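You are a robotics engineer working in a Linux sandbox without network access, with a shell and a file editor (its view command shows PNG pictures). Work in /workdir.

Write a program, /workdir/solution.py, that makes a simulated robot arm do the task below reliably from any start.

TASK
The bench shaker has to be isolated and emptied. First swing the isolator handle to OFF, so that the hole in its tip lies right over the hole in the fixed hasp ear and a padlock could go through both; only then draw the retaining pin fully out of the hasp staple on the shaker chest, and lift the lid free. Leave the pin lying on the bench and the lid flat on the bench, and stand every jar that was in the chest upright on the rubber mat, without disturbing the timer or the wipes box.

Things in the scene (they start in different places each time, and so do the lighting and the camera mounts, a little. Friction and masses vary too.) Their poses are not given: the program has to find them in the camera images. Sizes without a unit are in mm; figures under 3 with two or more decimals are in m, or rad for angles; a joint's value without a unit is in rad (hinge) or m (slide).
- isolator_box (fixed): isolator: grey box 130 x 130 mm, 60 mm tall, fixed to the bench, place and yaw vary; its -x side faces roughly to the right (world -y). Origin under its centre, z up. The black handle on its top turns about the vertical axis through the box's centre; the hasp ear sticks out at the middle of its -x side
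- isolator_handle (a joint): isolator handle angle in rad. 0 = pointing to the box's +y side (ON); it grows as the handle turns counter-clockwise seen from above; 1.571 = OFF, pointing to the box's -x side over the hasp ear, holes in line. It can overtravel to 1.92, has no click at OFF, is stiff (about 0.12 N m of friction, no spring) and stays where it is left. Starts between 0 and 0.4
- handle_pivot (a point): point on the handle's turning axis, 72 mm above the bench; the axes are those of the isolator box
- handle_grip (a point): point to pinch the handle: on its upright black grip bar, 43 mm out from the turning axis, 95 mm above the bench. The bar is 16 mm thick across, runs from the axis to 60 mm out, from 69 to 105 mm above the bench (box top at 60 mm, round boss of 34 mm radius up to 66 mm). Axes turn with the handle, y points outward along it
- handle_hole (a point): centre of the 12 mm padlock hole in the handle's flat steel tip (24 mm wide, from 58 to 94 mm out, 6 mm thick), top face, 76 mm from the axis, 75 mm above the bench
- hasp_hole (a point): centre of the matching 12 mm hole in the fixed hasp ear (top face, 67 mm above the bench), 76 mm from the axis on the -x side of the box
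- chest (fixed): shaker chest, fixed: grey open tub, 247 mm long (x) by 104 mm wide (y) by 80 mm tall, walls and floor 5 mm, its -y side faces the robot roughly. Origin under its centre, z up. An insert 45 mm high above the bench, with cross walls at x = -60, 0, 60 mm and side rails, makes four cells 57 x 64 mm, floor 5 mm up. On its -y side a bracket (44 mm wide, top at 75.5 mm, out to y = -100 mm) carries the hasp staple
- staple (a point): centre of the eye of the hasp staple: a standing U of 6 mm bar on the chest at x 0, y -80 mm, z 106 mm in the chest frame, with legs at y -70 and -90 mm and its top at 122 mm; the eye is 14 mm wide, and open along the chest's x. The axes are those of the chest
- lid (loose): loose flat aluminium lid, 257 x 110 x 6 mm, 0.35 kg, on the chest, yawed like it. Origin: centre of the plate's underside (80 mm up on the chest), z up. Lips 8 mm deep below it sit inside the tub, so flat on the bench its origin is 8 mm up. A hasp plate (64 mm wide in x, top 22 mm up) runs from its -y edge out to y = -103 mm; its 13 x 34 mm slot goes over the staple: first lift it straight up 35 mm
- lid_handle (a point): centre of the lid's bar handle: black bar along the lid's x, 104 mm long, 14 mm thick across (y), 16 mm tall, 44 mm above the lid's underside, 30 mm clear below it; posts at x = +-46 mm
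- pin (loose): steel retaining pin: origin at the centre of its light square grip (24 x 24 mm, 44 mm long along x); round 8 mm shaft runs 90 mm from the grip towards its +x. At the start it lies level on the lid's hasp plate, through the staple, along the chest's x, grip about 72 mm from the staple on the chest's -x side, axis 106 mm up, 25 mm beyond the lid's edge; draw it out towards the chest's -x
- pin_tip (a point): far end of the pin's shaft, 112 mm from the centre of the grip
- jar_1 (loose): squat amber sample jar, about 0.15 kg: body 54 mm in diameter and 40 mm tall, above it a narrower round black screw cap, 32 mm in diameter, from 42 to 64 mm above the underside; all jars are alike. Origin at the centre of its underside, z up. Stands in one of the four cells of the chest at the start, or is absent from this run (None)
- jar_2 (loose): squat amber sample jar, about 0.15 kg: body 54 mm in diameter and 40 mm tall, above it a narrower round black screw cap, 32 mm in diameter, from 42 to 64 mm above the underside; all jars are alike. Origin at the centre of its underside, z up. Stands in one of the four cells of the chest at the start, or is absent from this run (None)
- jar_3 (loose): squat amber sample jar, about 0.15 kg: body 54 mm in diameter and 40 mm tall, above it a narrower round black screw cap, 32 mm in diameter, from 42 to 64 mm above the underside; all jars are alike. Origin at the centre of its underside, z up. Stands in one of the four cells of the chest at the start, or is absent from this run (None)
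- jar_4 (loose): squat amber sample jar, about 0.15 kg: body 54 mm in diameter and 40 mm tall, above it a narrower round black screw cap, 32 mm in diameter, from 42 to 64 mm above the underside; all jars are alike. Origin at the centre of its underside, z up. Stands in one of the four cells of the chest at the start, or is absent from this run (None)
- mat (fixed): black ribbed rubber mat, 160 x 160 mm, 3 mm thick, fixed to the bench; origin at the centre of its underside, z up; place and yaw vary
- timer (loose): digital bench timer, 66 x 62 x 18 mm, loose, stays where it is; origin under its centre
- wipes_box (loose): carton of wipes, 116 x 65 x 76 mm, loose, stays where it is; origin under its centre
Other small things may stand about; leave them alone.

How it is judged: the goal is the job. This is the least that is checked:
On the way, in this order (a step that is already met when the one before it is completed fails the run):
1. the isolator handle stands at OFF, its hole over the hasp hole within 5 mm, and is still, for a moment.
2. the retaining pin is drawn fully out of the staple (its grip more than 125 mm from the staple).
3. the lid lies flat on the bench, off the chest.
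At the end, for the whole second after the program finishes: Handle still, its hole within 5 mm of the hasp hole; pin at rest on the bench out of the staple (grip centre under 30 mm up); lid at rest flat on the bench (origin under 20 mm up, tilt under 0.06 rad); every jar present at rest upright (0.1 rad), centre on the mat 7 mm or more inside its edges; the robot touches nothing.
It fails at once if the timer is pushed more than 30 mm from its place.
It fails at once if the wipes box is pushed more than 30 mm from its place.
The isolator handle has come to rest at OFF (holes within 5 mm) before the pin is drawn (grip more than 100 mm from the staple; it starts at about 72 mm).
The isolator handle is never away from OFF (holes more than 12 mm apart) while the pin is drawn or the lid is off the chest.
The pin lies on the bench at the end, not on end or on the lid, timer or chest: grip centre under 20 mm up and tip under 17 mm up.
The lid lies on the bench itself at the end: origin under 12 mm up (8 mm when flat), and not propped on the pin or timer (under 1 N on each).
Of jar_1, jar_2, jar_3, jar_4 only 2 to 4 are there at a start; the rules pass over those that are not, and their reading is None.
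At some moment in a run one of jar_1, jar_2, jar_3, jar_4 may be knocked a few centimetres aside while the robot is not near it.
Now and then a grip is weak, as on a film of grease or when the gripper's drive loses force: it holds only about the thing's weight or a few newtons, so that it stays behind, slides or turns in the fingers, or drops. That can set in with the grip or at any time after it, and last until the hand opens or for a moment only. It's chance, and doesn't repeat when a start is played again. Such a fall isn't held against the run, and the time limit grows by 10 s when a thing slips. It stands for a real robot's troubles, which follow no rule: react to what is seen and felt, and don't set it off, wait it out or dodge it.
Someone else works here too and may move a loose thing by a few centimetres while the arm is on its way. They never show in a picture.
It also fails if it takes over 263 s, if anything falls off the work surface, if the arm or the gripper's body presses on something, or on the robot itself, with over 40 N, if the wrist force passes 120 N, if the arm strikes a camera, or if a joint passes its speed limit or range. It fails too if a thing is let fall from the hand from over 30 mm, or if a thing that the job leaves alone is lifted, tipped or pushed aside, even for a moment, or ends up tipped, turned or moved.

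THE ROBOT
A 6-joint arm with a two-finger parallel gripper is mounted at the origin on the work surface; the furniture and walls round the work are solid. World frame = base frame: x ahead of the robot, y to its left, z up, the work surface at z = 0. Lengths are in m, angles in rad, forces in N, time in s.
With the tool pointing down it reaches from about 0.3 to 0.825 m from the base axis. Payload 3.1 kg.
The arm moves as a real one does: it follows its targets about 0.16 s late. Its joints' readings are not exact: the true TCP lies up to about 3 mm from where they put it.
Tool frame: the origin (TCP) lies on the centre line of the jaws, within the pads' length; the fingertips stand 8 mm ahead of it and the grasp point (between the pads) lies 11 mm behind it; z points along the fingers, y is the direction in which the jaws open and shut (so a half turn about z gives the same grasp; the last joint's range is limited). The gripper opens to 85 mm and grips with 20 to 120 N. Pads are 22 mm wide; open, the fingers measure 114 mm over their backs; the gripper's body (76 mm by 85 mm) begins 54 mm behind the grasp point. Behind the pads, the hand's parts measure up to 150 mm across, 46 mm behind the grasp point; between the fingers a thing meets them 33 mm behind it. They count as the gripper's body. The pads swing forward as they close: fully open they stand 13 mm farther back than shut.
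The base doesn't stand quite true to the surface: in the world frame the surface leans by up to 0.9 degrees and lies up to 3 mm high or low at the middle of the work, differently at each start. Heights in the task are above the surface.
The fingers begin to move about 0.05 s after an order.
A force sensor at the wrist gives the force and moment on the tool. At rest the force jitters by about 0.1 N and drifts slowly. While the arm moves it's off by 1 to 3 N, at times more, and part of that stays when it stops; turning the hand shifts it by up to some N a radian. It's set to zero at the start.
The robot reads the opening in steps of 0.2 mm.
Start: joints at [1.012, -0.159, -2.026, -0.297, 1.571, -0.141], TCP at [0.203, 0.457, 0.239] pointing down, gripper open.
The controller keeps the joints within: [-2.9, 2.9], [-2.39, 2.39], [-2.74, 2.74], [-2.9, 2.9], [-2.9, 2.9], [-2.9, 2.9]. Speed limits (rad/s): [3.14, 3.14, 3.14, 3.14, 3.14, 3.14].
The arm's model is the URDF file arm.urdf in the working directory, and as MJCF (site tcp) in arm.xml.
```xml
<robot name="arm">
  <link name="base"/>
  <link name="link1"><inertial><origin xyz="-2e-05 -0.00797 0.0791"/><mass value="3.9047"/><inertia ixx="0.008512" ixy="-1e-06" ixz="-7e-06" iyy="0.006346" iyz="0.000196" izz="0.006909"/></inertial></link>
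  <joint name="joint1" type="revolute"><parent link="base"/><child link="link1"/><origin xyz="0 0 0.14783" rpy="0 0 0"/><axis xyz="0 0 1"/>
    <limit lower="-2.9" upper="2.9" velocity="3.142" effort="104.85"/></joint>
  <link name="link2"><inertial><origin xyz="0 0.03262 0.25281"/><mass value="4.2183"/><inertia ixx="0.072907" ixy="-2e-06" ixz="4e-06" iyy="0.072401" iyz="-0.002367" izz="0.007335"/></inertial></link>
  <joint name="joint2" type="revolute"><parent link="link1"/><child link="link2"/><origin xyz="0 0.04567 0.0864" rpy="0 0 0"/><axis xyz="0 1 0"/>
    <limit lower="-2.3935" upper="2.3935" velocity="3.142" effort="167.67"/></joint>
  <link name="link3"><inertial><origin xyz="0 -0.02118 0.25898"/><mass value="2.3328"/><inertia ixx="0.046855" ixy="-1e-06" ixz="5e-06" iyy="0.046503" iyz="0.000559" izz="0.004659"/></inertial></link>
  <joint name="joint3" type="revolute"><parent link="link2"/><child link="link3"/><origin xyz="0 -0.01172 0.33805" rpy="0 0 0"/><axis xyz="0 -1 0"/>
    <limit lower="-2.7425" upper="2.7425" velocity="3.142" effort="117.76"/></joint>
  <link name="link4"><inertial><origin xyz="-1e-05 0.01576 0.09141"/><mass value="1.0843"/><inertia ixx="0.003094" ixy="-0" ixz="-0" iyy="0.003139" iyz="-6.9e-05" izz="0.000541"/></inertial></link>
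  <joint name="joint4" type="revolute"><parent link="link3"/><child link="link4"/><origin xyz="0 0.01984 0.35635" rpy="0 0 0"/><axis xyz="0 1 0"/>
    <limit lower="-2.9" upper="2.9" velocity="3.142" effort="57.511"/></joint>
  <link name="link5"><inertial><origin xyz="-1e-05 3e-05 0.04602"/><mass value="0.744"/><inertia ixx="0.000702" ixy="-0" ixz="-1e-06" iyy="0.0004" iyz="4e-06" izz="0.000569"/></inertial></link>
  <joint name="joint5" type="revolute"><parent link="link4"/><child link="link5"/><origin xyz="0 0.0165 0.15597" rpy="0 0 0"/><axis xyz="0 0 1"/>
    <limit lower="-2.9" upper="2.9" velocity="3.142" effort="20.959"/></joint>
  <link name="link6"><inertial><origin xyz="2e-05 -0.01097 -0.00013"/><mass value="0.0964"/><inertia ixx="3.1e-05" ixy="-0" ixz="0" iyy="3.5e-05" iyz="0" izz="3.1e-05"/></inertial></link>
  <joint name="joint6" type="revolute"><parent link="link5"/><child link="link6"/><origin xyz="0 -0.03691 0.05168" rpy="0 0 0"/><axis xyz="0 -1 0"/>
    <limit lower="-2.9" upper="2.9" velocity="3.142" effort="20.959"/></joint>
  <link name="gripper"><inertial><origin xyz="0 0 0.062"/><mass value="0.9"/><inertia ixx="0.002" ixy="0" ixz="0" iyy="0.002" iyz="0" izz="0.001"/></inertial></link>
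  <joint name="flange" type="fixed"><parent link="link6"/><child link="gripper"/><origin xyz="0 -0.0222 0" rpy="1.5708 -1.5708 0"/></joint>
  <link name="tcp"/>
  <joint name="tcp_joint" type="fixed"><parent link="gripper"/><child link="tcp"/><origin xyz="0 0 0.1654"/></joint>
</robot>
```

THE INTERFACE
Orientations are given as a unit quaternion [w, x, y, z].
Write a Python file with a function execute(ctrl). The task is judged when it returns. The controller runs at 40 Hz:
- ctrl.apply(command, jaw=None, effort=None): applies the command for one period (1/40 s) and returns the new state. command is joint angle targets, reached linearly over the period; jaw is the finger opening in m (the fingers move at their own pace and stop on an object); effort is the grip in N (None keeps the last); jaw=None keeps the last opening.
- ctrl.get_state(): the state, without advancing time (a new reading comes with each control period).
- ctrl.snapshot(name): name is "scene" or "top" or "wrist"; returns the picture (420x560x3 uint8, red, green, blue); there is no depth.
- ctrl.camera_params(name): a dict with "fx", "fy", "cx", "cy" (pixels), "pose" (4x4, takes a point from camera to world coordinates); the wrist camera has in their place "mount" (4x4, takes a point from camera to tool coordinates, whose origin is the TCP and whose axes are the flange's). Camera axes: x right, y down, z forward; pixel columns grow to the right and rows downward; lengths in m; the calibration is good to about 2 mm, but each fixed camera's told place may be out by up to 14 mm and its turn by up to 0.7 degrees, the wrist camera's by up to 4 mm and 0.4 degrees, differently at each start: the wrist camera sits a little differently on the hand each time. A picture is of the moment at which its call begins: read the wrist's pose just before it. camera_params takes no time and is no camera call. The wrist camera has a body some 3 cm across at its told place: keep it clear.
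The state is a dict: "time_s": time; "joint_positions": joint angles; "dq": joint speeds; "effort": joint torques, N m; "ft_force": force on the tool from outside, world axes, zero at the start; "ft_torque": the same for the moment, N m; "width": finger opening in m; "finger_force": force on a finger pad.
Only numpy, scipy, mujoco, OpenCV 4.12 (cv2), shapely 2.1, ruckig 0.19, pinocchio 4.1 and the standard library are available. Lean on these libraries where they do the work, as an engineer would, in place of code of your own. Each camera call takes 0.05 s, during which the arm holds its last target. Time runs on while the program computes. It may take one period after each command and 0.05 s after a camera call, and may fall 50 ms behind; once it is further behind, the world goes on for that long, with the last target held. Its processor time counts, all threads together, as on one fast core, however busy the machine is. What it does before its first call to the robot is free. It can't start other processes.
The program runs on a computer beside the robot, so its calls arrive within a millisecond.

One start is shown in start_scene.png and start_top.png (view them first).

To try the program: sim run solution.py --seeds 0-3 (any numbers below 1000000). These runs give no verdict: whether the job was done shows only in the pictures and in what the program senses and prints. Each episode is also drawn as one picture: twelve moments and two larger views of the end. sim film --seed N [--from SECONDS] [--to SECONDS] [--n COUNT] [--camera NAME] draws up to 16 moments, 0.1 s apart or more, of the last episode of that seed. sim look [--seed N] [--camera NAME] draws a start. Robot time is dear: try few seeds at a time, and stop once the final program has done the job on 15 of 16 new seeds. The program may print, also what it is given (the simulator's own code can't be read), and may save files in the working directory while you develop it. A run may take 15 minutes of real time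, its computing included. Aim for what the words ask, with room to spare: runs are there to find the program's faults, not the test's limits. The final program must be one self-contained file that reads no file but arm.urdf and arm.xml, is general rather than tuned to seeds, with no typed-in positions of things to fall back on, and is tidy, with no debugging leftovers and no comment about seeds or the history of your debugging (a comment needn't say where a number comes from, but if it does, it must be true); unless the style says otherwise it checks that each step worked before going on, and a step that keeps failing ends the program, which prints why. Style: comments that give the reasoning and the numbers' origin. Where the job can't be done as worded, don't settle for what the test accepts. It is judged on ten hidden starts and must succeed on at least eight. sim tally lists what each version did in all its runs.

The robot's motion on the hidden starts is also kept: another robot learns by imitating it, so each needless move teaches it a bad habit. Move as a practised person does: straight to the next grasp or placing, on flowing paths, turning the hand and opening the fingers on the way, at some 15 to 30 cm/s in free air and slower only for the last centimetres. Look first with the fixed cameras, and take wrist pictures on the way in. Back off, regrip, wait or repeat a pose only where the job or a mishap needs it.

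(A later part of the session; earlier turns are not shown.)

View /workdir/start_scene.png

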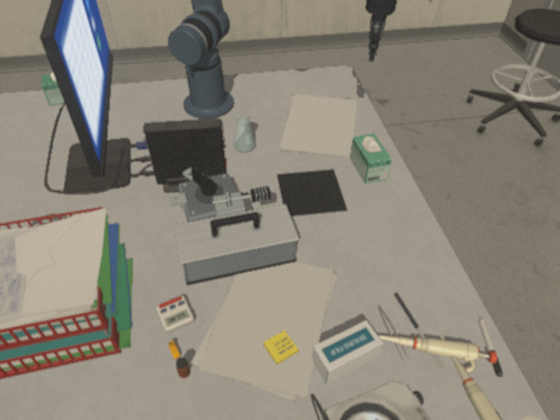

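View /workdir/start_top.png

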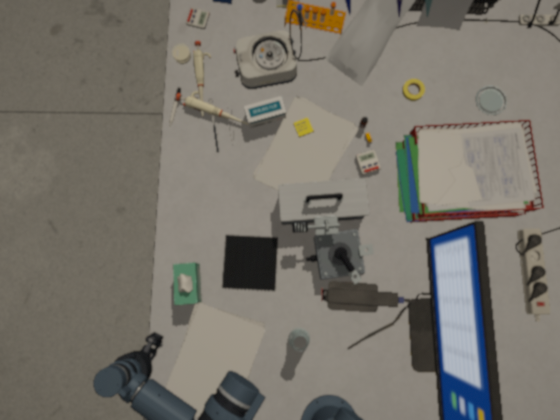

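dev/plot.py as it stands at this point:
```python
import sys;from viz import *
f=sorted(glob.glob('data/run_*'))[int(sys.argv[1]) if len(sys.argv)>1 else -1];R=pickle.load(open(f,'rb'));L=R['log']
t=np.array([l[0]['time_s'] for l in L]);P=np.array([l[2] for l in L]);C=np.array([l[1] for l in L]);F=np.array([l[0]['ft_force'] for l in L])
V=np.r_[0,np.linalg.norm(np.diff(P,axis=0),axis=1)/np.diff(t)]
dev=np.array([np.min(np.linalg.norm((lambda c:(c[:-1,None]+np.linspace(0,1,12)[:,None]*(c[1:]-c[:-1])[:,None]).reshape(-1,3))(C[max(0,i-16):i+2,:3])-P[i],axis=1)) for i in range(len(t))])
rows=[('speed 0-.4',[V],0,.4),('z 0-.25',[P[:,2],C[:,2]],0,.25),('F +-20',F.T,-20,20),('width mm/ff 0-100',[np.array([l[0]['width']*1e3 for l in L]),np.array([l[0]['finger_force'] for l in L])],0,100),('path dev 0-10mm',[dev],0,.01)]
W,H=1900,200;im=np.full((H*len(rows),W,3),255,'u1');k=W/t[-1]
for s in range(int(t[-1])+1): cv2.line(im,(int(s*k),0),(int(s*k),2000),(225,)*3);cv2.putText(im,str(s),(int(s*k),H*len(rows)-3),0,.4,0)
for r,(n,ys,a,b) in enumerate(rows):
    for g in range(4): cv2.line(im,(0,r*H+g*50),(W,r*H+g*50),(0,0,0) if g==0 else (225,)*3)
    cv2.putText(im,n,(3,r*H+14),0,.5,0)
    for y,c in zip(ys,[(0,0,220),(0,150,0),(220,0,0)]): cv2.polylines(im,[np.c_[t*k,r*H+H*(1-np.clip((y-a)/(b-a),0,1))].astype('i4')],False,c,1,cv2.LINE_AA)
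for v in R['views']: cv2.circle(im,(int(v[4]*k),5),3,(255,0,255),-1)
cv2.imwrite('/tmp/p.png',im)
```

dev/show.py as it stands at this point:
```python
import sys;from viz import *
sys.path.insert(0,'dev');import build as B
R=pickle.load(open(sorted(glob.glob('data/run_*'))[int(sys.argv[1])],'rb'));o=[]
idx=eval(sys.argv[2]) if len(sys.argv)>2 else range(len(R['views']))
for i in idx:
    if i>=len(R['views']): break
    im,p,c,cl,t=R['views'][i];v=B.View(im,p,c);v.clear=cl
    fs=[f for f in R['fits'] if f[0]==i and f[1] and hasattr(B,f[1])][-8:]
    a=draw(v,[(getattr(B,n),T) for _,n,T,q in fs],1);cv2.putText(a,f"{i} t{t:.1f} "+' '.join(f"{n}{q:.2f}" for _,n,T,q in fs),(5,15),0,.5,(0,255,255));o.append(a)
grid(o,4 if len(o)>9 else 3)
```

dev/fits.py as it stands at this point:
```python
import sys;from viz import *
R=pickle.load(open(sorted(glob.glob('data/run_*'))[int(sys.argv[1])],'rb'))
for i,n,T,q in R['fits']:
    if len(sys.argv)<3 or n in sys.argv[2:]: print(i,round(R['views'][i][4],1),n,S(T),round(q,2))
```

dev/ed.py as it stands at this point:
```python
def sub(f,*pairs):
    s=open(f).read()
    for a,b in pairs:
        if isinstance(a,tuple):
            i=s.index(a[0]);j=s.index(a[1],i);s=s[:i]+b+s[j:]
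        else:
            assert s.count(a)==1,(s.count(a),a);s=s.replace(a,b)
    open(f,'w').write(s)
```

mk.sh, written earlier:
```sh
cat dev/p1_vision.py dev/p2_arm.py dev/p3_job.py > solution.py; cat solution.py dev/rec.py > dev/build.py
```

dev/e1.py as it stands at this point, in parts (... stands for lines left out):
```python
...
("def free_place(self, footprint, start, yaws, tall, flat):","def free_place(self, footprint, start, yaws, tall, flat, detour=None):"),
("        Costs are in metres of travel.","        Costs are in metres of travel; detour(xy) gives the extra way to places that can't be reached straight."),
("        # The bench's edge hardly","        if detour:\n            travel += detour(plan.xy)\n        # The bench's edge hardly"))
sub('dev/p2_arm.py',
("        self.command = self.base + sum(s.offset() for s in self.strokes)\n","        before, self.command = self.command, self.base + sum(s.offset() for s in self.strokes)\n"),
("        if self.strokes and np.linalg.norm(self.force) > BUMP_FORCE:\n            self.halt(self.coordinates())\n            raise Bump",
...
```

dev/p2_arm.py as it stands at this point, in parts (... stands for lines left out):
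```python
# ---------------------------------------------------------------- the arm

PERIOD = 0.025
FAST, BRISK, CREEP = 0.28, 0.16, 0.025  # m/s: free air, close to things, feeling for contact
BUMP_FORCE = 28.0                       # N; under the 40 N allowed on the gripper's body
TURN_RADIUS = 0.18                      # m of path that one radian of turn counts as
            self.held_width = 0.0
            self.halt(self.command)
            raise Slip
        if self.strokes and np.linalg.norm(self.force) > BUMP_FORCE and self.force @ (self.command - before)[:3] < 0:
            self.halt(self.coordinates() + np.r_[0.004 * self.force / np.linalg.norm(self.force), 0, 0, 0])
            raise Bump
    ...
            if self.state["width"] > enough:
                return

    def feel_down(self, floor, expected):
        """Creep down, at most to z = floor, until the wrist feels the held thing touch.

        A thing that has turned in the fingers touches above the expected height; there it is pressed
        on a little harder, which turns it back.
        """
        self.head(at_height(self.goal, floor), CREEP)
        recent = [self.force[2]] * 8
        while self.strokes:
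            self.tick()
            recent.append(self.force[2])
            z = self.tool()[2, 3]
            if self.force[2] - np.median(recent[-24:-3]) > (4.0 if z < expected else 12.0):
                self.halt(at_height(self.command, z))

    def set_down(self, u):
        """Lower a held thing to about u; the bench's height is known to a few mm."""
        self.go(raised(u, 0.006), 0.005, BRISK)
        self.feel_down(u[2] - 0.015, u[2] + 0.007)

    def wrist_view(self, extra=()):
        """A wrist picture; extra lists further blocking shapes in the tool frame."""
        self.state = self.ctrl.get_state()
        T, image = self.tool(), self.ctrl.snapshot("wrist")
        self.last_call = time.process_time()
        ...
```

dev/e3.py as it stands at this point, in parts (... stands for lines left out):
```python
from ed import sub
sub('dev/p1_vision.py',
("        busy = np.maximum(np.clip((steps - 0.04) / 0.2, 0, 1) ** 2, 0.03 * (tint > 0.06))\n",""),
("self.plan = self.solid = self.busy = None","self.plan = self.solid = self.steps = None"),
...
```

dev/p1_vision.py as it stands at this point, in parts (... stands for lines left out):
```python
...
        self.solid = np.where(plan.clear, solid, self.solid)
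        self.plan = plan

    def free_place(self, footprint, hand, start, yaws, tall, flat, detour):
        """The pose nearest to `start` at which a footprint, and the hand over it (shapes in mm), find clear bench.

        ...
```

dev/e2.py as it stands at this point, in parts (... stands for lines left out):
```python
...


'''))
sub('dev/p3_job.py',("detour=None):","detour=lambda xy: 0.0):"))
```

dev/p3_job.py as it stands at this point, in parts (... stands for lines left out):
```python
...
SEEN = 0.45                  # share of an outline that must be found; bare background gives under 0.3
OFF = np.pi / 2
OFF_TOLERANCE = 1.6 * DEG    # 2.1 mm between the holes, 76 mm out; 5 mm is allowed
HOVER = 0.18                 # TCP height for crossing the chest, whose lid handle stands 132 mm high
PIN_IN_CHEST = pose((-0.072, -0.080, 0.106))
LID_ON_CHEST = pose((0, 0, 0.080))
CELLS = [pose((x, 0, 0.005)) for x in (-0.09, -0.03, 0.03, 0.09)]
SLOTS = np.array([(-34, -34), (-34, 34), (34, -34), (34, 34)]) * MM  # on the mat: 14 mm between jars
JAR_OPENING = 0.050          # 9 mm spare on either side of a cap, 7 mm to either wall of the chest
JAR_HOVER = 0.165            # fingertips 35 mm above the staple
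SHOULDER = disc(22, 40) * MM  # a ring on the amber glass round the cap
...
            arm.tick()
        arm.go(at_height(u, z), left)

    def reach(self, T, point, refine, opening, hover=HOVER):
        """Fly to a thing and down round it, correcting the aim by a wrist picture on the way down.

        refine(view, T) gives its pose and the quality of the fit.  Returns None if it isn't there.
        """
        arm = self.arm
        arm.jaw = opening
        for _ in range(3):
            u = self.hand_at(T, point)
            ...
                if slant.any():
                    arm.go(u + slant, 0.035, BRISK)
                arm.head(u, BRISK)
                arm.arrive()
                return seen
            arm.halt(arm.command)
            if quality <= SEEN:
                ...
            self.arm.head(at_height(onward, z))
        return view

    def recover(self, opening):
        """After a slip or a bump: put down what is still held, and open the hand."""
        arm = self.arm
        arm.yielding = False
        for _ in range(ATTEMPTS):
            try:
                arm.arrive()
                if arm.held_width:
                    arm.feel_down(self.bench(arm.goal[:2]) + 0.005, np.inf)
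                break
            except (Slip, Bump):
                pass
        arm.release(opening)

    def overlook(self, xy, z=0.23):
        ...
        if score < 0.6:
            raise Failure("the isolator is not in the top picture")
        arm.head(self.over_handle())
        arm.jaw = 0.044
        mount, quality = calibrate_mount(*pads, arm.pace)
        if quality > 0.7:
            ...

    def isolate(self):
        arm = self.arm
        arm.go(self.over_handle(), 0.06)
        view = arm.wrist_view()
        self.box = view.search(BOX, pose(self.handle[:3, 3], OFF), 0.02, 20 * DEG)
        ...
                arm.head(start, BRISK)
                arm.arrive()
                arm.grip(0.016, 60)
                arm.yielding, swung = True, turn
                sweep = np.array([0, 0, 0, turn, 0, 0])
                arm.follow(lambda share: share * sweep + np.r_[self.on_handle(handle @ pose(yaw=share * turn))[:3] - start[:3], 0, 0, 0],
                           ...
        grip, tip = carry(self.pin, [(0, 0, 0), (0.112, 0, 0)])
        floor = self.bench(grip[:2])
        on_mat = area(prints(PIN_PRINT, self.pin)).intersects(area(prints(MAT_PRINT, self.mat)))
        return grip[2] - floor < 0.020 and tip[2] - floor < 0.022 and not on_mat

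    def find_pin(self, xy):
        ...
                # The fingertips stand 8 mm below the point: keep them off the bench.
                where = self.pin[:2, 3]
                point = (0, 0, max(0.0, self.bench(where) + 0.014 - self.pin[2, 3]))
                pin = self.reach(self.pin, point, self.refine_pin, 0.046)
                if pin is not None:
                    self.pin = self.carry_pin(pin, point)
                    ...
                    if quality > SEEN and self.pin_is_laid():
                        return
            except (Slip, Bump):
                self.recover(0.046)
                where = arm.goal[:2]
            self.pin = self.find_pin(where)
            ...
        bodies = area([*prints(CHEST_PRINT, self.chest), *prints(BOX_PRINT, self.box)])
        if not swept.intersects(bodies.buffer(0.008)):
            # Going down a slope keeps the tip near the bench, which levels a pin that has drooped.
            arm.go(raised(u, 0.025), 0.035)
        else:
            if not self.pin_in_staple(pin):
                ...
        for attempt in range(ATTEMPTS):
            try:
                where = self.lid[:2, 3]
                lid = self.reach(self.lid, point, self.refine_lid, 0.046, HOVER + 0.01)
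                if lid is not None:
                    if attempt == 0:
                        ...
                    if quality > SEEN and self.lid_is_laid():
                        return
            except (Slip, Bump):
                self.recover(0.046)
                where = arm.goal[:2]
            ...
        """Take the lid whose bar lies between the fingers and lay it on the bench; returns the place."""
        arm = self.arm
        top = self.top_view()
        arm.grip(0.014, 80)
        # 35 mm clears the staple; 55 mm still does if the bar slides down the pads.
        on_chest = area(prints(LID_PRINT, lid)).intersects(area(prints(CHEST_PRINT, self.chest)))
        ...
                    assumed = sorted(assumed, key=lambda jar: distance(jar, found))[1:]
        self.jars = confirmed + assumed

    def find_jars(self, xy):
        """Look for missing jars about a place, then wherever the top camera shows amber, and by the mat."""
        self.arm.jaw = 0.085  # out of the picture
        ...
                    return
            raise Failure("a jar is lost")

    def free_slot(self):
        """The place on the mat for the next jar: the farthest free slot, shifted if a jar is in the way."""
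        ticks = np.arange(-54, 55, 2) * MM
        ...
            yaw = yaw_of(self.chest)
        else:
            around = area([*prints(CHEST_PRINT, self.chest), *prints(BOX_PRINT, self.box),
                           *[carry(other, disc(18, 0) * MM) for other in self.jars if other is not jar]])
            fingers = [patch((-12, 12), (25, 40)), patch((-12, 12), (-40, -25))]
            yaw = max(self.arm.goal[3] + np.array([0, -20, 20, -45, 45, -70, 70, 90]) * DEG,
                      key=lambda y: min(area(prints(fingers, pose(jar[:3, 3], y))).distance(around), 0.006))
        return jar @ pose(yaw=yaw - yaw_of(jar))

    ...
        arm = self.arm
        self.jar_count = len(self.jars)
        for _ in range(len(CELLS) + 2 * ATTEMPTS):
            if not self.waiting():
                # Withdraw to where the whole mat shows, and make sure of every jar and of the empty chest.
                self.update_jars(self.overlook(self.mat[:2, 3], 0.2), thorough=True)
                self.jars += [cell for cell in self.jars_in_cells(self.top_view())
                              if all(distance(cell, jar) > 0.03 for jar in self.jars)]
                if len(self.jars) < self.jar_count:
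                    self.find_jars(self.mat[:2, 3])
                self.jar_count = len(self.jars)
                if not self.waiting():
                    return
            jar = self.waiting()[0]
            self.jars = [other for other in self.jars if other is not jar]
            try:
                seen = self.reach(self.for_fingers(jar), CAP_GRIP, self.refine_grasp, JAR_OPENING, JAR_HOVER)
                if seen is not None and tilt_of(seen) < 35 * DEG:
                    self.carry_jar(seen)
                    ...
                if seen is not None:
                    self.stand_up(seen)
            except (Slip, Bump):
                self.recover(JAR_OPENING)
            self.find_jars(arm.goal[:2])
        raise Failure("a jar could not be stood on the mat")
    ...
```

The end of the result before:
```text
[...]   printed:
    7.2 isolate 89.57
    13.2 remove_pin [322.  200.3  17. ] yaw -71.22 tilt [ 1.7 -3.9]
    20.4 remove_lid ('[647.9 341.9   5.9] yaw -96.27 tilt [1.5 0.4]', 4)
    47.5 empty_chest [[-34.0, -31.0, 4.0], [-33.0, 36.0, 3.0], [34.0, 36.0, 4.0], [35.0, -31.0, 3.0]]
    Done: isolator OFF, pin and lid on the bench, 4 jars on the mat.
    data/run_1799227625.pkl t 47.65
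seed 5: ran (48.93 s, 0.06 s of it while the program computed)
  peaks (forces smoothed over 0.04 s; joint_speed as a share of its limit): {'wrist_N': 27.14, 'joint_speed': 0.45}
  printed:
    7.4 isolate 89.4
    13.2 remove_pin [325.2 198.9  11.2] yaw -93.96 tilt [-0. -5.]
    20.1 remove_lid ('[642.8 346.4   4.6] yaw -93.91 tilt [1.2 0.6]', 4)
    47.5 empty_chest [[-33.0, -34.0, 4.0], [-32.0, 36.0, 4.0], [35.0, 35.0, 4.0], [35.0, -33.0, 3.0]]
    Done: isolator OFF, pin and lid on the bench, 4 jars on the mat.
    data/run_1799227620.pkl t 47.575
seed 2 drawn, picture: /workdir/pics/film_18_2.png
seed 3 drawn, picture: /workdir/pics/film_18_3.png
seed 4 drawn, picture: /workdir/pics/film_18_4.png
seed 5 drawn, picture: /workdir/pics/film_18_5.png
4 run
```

```bash
cd /workdir; python dev/plot.py -2; python dev/show.py -4 'range(13,25)'; python dev/fits.py -4 JAR
```

View /workdir/pics/film_18_3.png

View /tmp/a.png

View /tmp/p.png

```text
13 21.4 JAR [627.86   0.47  -0.2 ] yaw -89.66 tilt [-0.  0.] 0.78
14 27.2 JAR [422.93 268.67  -3.51] yaw 0.00 tilt [-0.  0.] 0.59
15 29.1 JAR [626.43 -61.03  -0.19] yaw -89.66 tilt [-0.  0.] 0.75
16 32.6 JAR [420.1  270.71  -3.7 ] yaw 0.00 tilt [-0.  0.] 0.14
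17 36.0 JAR [422.71 269.38  -3.57] yaw 0.00 tilt [-0. -0.] 0.84
19 36.8 JAR [422.71 269.35  -2.82] yaw 0.00 tilt [-0. -0.] 0.86
21 37.9 JAR [421.05 269.43  -2.49] yaw 0.00 tilt [-0. -0.] 0.6
21 37.9 JAR [390.6  364.22  -5.09] yaw -0.00 tilt [-0.  0.] 0.89
22 38.7 JAR [390.79 364.01  -6.08] yaw 90.34 tilt [-0.  0.] 0.85
24 44.5 JAR [422.97 269.62  -1.66] yaw 0.00 tilt [-0. -0.] 0.81
24 44.5 JAR [492.53 259.92  -3.28] yaw 0.00 tilt [-0. -0.] 0.85
```

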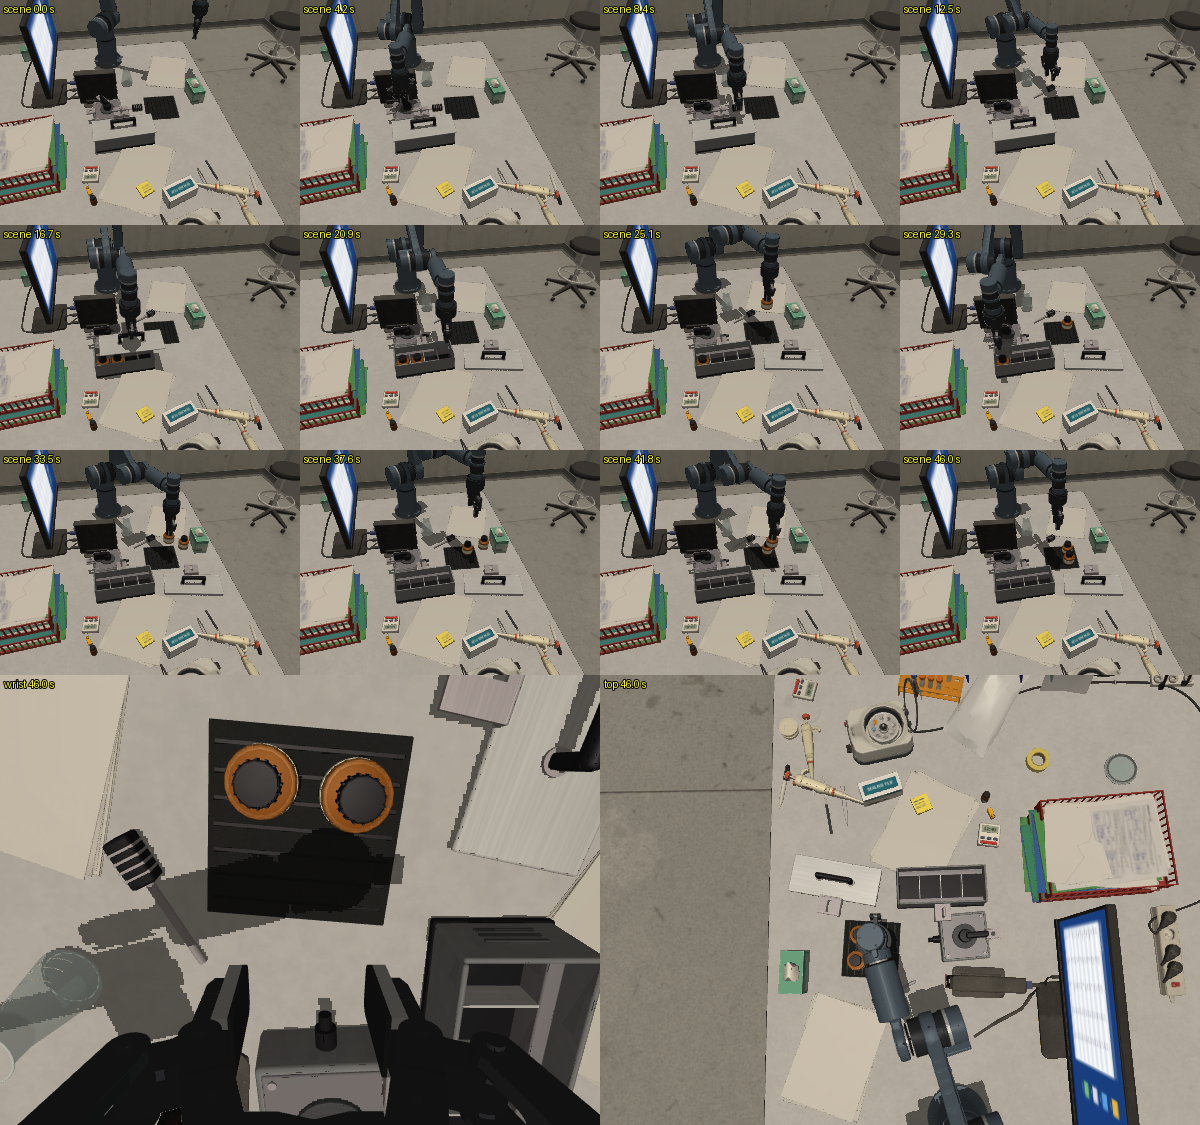

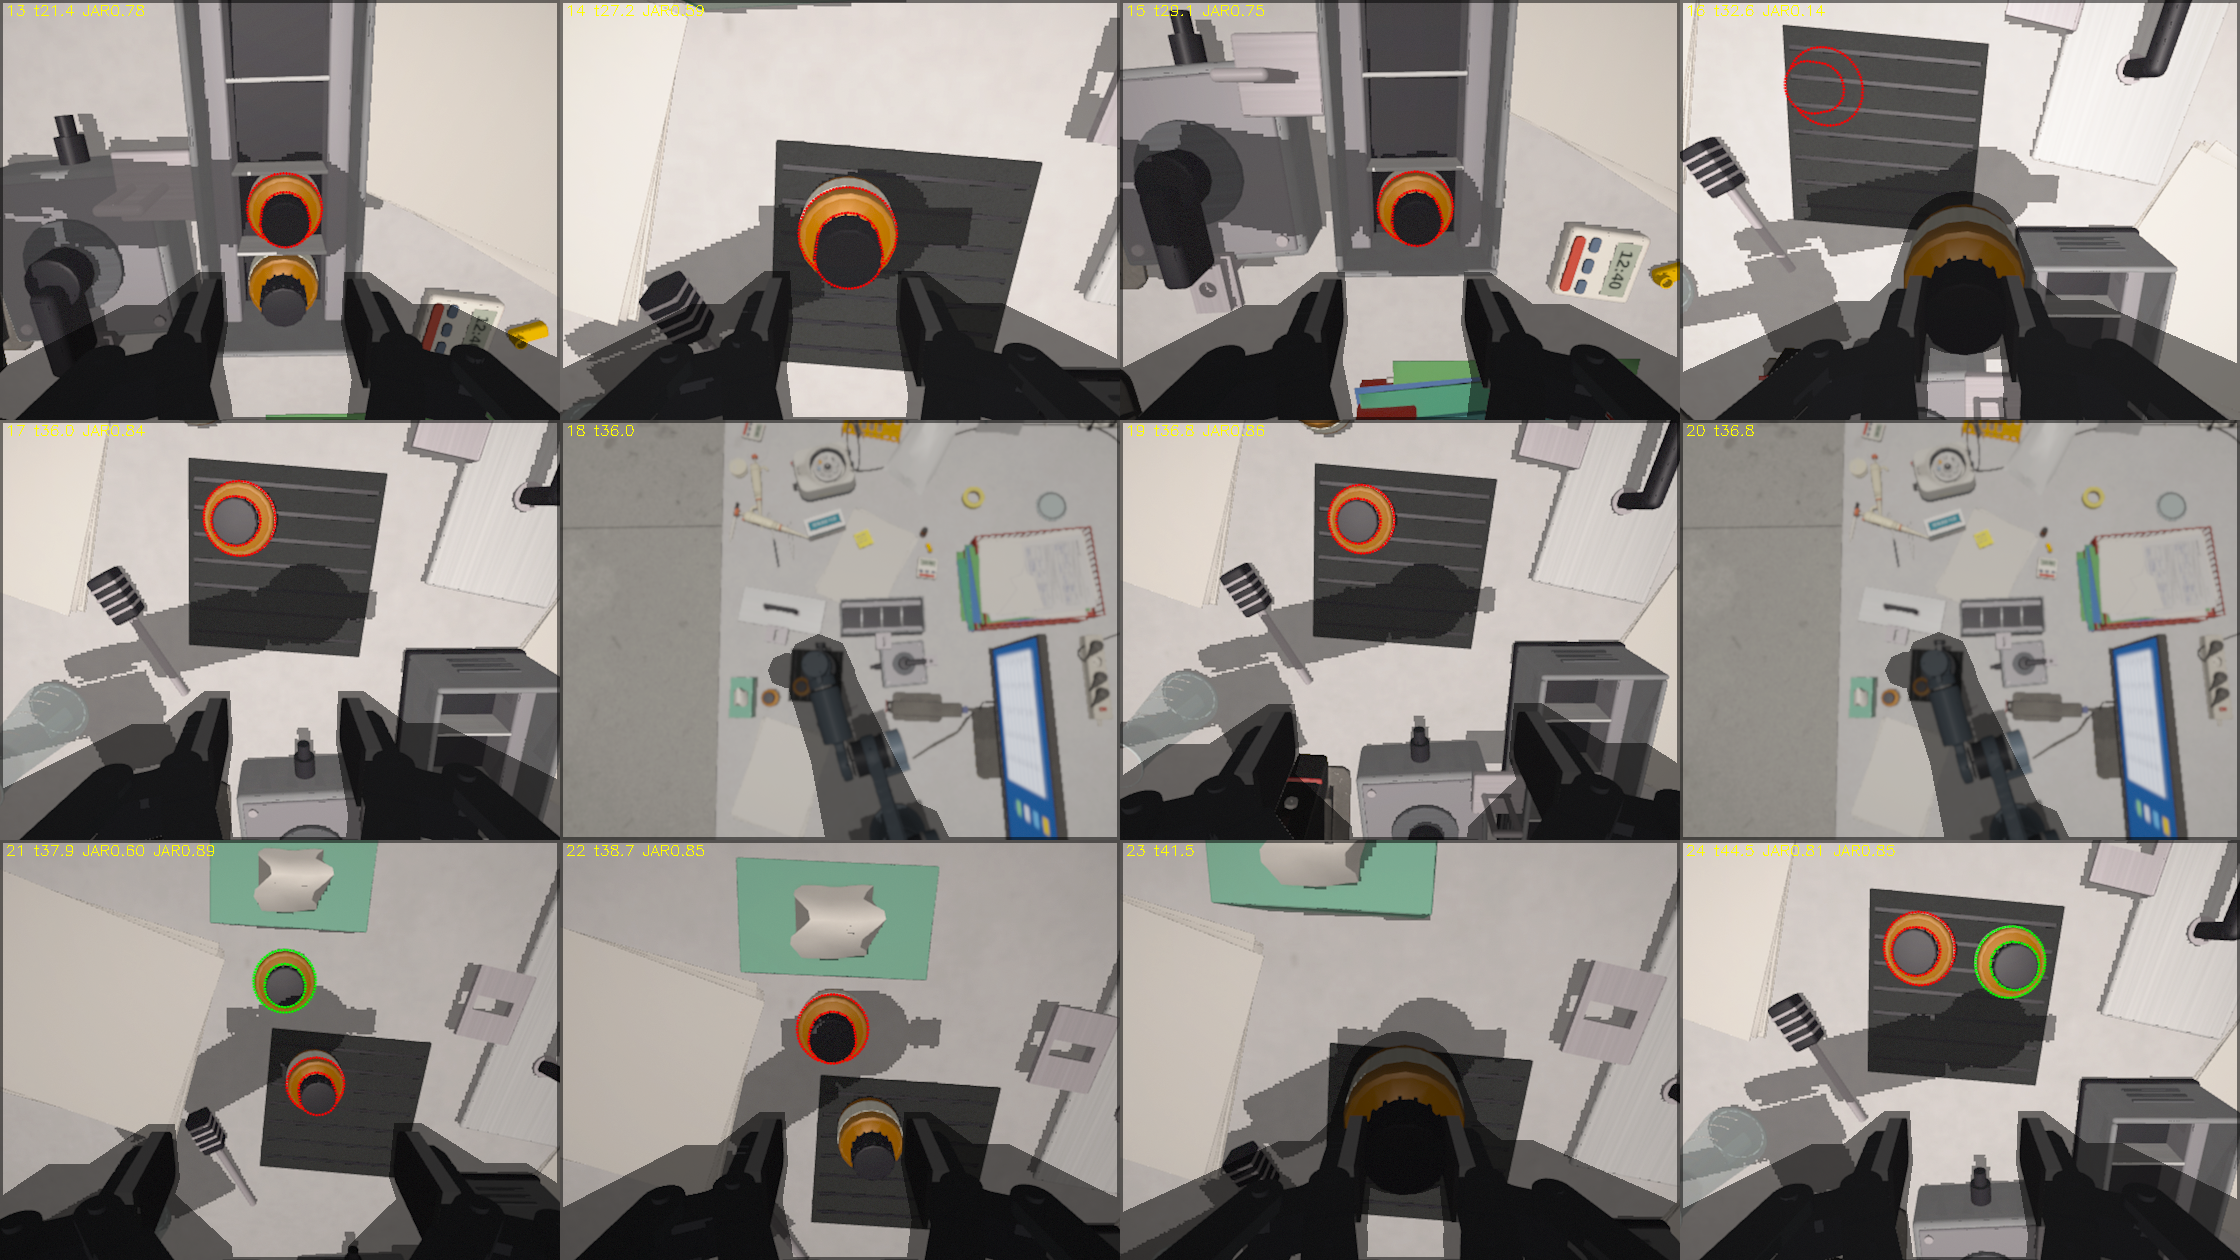

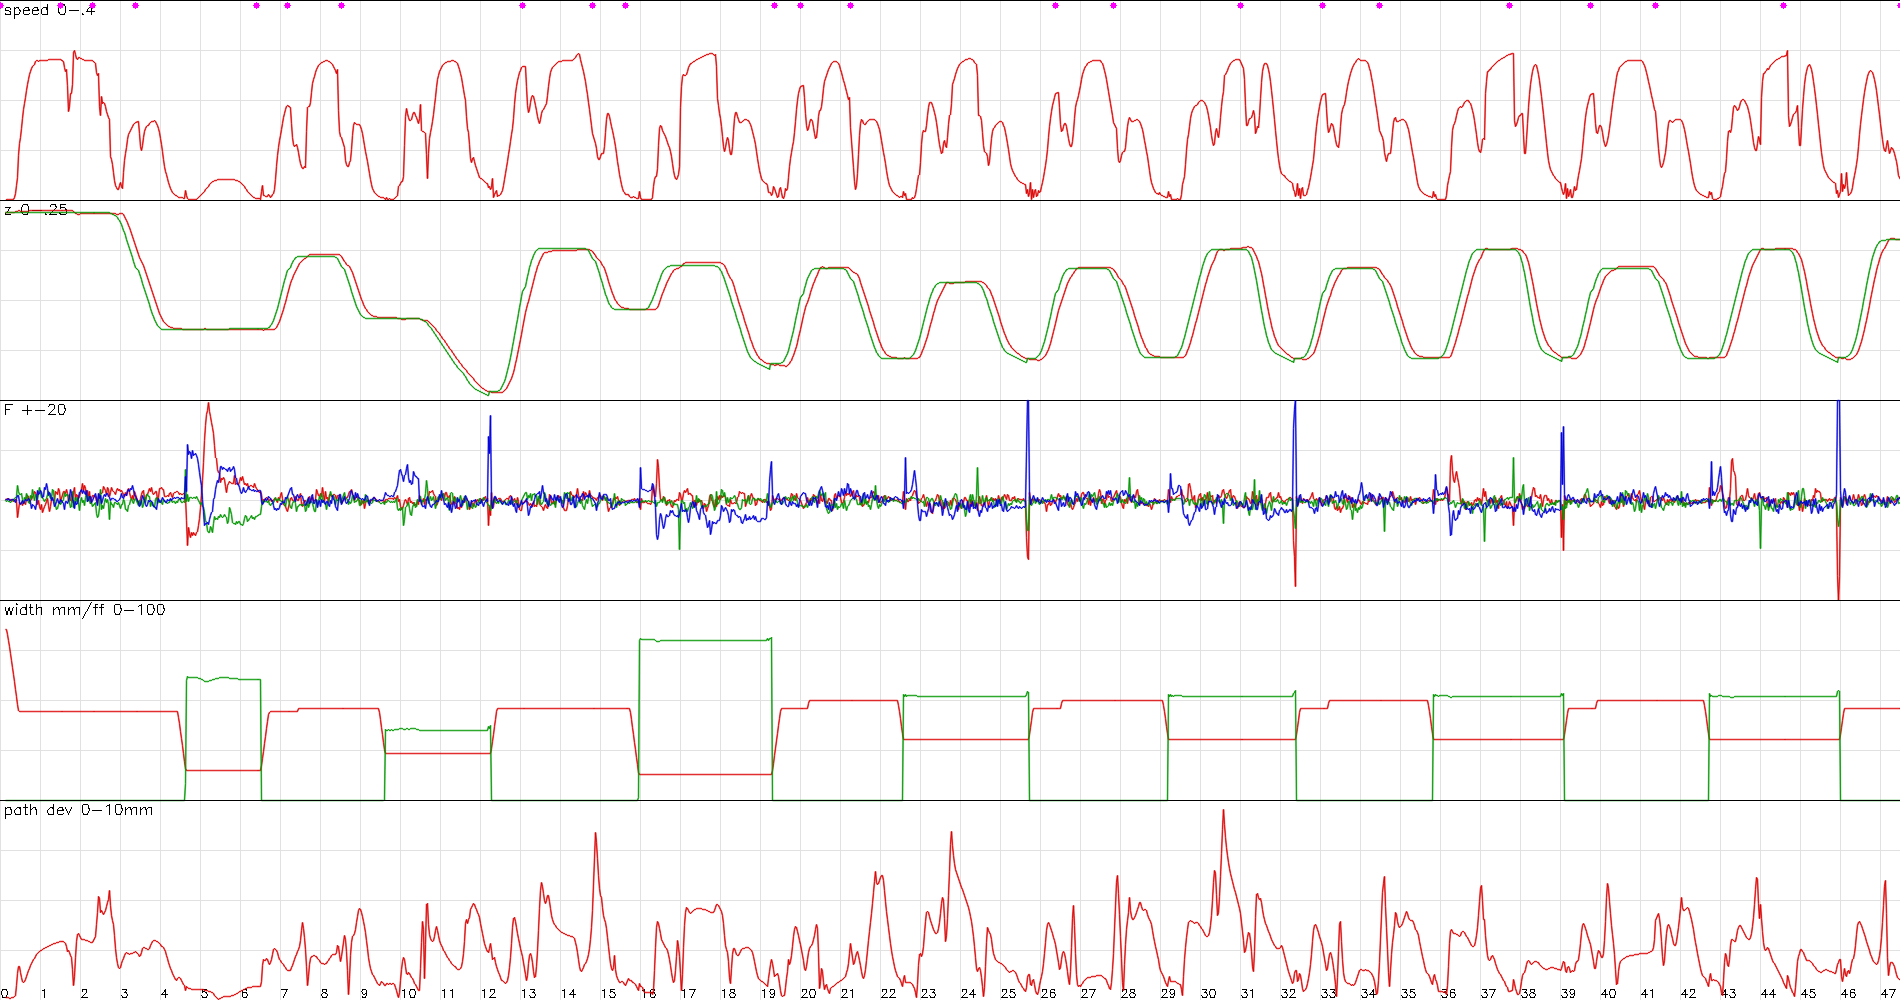

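```bash
cd /workdir; cat > dev/e5.py <<'E'
from ed import sub
sub('dev/p2_arm.py',
("FAST, BRISK, CREEP = 0.28, 0.16, 0.025  # m/s: free air, close to things, feeling for contact","FAST, BRISK = 0.28, 0.18                # m/s in free air, and close to things\nGENTLE, CREEP = 0.05, 0.016             # m/s where a contact may come, and where it should"),
("        if self.strokes and np.linalg.norm(self.force) > BUMP_FORCE and self.force @ (self.command - before)[:3] < 0:",
"        pushing = self.force @ (self.command - before)[:3] < 0\n        if self.strokes and pushing and np.linalg.norm(self.force) > BUMP_FORCE * (1.5 if self.yielding else 1.0):"),
(("    def feel_down","    def wrist_view"),'''    def feel_down(self, floor, expected):
        """Lower the held thing, at most to z = floor, until the wrist feels it touch.

        The last of the way, from z = expected, is at a creep.  A thing that has slid or turned in the
        fingers touches before that; there it is pressed on a little harder, which turns it back.
        """
        self.head(at_height(self.goal, min(self.goal[2], max(floor, expected))), GENTLE)
        recent = [self.force[2]] * 8
        while self.strokes:
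            if self.goal[2] > floor + 1e-6 and self.command[2] - self.goal[2] < 0.002:
                self.head(at_height(self.goal, floor), CREEP)
            self.tick()
            recent.append(self.force[2])
            z = self.tool()[2, 3]
            if self.force[2] - np.median(recent[-24:-3]) > (4.0 if z < expected + 0.003 else 12.0):
                self.halt(at_height(self.command, z))

    def set_down(self, u):
        """Lower a held thing to about u; the bench's height is known to a few mm."""
        self.go(raised(u, 0.019), 0.006, BRISK)
        self.feel_down(u[2] - 0.015, u[2] + 0.004)

'''))
sub('dev/p1_vision.py',
('''    def free_place(self, footprint, hand''','''    def things_near(self, xy, known):
        """Map points within 70 mm of a place that belong to things other than the known ones (world vertices)."""
        solid = self.solid.astype(np.uint8)
        for points in known:
            self.plan.paint(solid, grown(points, 0.015), 0)
        return self.plan.xy[(solid > 0) & (np.linalg.norm(self.plan.xy - xy, axis=2) < 0.07)]

    def free_place(self, footprint, hand'''))
s=open('dev/p3_job.py').read()
s=s.replace("JAR_OPENING = 0.050          # 9 mm spare on either side of a cap, 7 mm to either wall of the chest","OPENING = 0.050              # 9 mm spare on either side of a cap, 7 mm to either wall of the chest")
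s=s.replace("self.refine_pin, 0.046)","self.refine_pin, HOVER)").replace("self.refine_lid, 0.046, ","self.refine_lid, ").replace("self.refine_grasp, JAR_OPENING, ","self.refine_grasp, ")
s=s.replace("self.recover(0.046)","self.recover()").replace("self.recover(JAR_OPENING)","self.recover()").replace("def recover(self, opening)","def recover(self)").replace("arm.release(opening)","arm.release(OPENING)").replace("refine, opening, hover=HOVER","refine, hover").replace("arm.jaw = opening","arm.jaw = OPENING")
for a in ("(0.046)","(0.044)"): s=s.replace(a,"(OPENING)")
s=s.replace("arm.jaw = 0.044","arm.jaw = OPENING")
open('dev/p3_job.py','w').write(s)
sub('dev/p3_job.py',
("arm.feel_down(self.bench(arm.goal[:2]) + 0.005, np.inf)","floor = self.bench(arm.goal[:2]) + 0.005\n                    arm.feel_down(floor, floor + 0.01)"),
("arm.go(self.over_handle(), 0.06)","arm.go(self.over_handle(), 0.1)"),
(("                arm.yielding, swung = True, turn","                arm.arrive()\n            except"),'''                arm.yielding, swung = True, turn + np.sign(turn) * TRAIL

                def arc(share):
                    xyz = self.on_handle(handle @ pose(yaw=share * swung))[:3]
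                    return np.r_[xyz - start[:3], share * swung, 0, 0]

                arm.follow(arc, abs(swung) * TURN_RADIUS, 0.24)
'''),
("HOVER = 0.18 ","TRAIL = 0.6 * DEG            # the stiff handle was measured to stop this far short of the hand\nHOVER = 0.18 "),
("grip[2] - floor < 0.020 and","grip[2] - floor < 0.022 and"),
("arm.grip(0.014, 80)","arm.grip(0.014, 60)"),
("arm.go(raised(u, 0.025), 0.035)","arm.go(raised(u, 0.035), 0.035)"),
(("    def find_jars","    def free_slot"),'''    def find_jars(self, xy, z=0.23):
        """Account for every jar: look about a place, then wherever the top camera shows amber, then at mat and chest."""
        self.update_jars(self.overlook(xy, z), thorough=True)
        top = self.top_view()
        self.jars += [cell for cell in self.jars_in_cells(top) if all(distance(cell, jar) > 0.045 for jar in self.jars)]
        if len(self.jars) < self.jar_count:
            self.arm.jaw = 0.085  # the fingers out of the picture
            blobs = top.amber_blobs([carry(jar, disc(38, 0, 44) * MM) for jar in self.jars])
            for place in [top.on_plane(pixel, 0.04) for pixel in blobs[:2]] + [self.mat[:3, 3], self.chest[:3, 3]]:
                self.update_jars(self.overlook(place[:2]), thorough=True)
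                if len(self.jars) >= self.jar_count:
                    return
            raise Failure("a jar is lost")

'''),
(("                self.update_jars(self.overlook(self.mat[:2, 3], 0.2)","                if not self.waiting():\n                    return"),"                self.find_jars(self.mat[:2, 3], 0.21)\n"),
('''                           *[carry(other, disc(18, 0) * MM) for other in self.jars if other is not jar]])
''','''                           *[carry(other, disc(18, 0) * MM) for other in self.jars if other is not jar]])
            flat = prints(MAT_PRINT, self.mat) + prints(PIN_PRINT, self.pin)
            around = around.union(shapely.multipoints(self.clutter.things_near(jar[:2, 3], flat)).buffer(0.008))
'''),
)
E
python dev/e5.py; cat > dev/fault.py <<'E'

# ---- development fault injection: (held width mm, seconds after the grip, duration, extra opening mm)
_F=dict(t0=None,act=None)
def FAULT(arm):
    t=arm.state['time_s']
    if _F['act']:
        if t>_F['act'] and arm.jaw==_F['jaw']: arm.jaw=0.0
        if arm.jaw!=_F['jaw']: _F['act']=None
        return
    if not arm.held_width: _F['t0']=None; _F['used']=False; return
    if _F['t0'] is None: _F['t0']=t
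    if PLAN and not _F.get('used') and abs(arm.held_width*1e3+6-PLAN[0][0])<.5 and t-_F['t0']>=PLAN[0][1]:
        w,_,d,e=PLAN.pop(0);_F.update(act=t+d,jaw=(w+e)*1e-3,used=True);arm.jaw=_F['jaw'];print(f'{t:.1f} INJECT',w,np.round(arm.tool()[:3,3],3))
E
cat > dev/inj.sh <<'E'
# usage: inj.sh seed plan
(cat dev/build.py dev/fault.py; echo "PLAN=$2") > dev/inj_$1.py; sim run dev/inj_$1.py --seeds $1
E
sh dev/mk.sh; sh dev/inj.sh 6 "[(24,1.5,.35,3),(14,1.5,.3,3),(32,1.6,.3,3),(32,0.2,.5,3)]"
```

```text
seed 6: ran (72.19 s, 2.17 s of it while the program computed)
  peaks (forces smoothed over 0.04 s; joint_speed as a share of its limit): {'wrist_N': 14.11, 'joint_speed': 0.74}; upsets: ['jar_1 knocked at 19.1 s']
  printed:
    7.1 isolate 89.99
    10.8 INJECT 24 [0.442 0.2   0.075]
    11.8 recover [0.324 0.198 0.035]
    13.2 find_pin [400.1 193.3  19.3] yaw -94.11 tilt [-0.5 -6.8]
    19.3 remove_pin [324.6 198.4  16.7] yaw -94.08 tilt [ 0.1 -4.4]
    23.8 INJECT 14 [0.64  0.187 0.175]
    24.9 recover [0.642 0.326 0.168]
    25.7 find_lid [641.7 294.9   6. ] yaw -93.60 tilt [2.3 1.6]
    31.8 remove_lid ('[647.1 330.4   5.8] yaw -93.57 tilt [ 1.8 -0.3]', 2)
    35.8 INJECT 32 [0.506 0.2   0.15 ]
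    36.6 recover [0.431 0.241 0.128]
    37.7 identify_jar ('[388.5 220.9  40.6] yaw 161.76 tilt [55.6  4.4]', 0.34)
    37.7 identify_jar ('[431.1 225.1  35.1] yaw 124.00 tilt [-56.9  -6.7]', 0.84)
    37.7 find_jars ['[630.9 -56.4   1.1] yaw -92.65 tilt [0. 0.]', '[431.1 225.1  35.1] yaw 124.00 tilt [-56.9  -6.7]']
    41.0 INJECT 32 [0.379 0.219 0.036]
    42.0 recover [0.379 0.219 0.146]
    43.4 identify_jar ('[389.7 220.9  38.5] yaw -174.14 tilt [56.   6.2]', 0.4)
    43.4 find_jars ['[630.9 -56.4   1.1] yaw -92.65 tilt [0. 0.]', '[389.7 220.9  38.5] yaw -174.14 tilt [56.   6.2]']
    46.2 identify_jar ('[390.9 221.5  32. ] yaw -68.88 tilt [56.9  6.5]', 0.4)
    46.2 find_jars ['[630.9 -56.4   1.1] yaw -92.65 tilt [0. 0.]', '[390.9 221.5  32. ] yaw -68.88 tilt [56.9  6.5]']
    48.9 identify_jar ('[390.9 221.5  32.2] yaw -69.82 tilt [56.9  6.4]', 0.38)
    48.9 find_jars ['[630.9 -56.4   1.1] yaw -92.65 tilt [0. 0.]', '[390.9 221.5  32.2] yaw -69.82 tilt [56.9  6.4]']
    51.6 identify_jar ('[391.  221.5  32.5] yaw -70.07 tilt [56.9  6.3]', 0.38)
    51.6 find_jars ['[630.9 -56.4   1.1] yaw -92.65 tilt [0. 0.]', '[391.  221.5  32.5] yaw -70.07 tilt [56.9  6.3]']
    54.3 identify_jar ('[390.9 221.5  32.5] yaw -71.58 tilt [56.9  6.3]', 0.38)
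    54.3 find_jars ['[630.9 -56.4   1.1] yaw -92.65 tilt [0. 0.]', '[390.9 221.5  32.5] yaw -71.58 tilt [56.9  6.3]']
    57.0 identify_jar ('[390.9 221.5  32. ] yaw -69.93 tilt [56.9  6.3]', 0.39)
    57.0 find_jars ['[630.9 -56.4   1.1] yaw -92.65 tilt [0. 0.]', '[390.9 221.5  32. ] yaw -69.93 tilt [56.9  6.3]']
    59.7 identify_jar ('[390.9 221.6  32.3] yaw -69.42 tilt [56.9  6.2]', 0.39)
    59.7 find_jars ['[630.9 -56.4   1.1] yaw -92.65 tilt [0. 0.]', '[390.9 221.6  32.3] yaw -69.42 tilt [56.9  6.2]']
    62.4 identify_jar ('[390.9 221.5  32.2] yaw -69.80 tilt [56.9  6.4]', 0.38)
    62.4 find_jars ['[630.9 -56.4   1.1] yaw -92.65 tilt [0. 0.]', '[390.9 221.5  32.2] yaw -69.80 tilt [56.9  6.4]']
    65.1 identify_jar ('[391.  221.6  32.7] yaw -70.75 tilt [56.9  6.2]', 0.39)
    65.1 find_jars ['[630.9 -56.4   1.1] yaw -92.65 tilt [0. 0.]', '[391.  221.6  32.7] yaw -70.75 tilt [56.9  6.2]']
    67.8 identify_jar ('[390.9 221.5  32.6] yaw -72.06 tilt [56.9  6.4]', 0.39)
    67.8 find_jars ['[630.9 -56.4   1.1] yaw -92.65 tilt [0. 0.]', '[390.9 221.5  32.6] yaw -72.06 tilt [56.9  6.4]']
    70.6 identify_jar ('[390.9 221.6  32.3] yaw -67.37 tilt [56.9  6.2]', 0.4)
    70.6 find_jars ['[630.9 -56.4   1.1] yaw -92.65 tilt [0. 0.]', '[390.9 221.6  32.3] yaw -67.37 tilt [56.9  6.2]']
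    Stopped: a jar could not be stood on the mat
    data/run_1799227904.pkl t 70.7833
seed 6 drawn, picture: /workdir/pics/film_19_6.png
1 run
```

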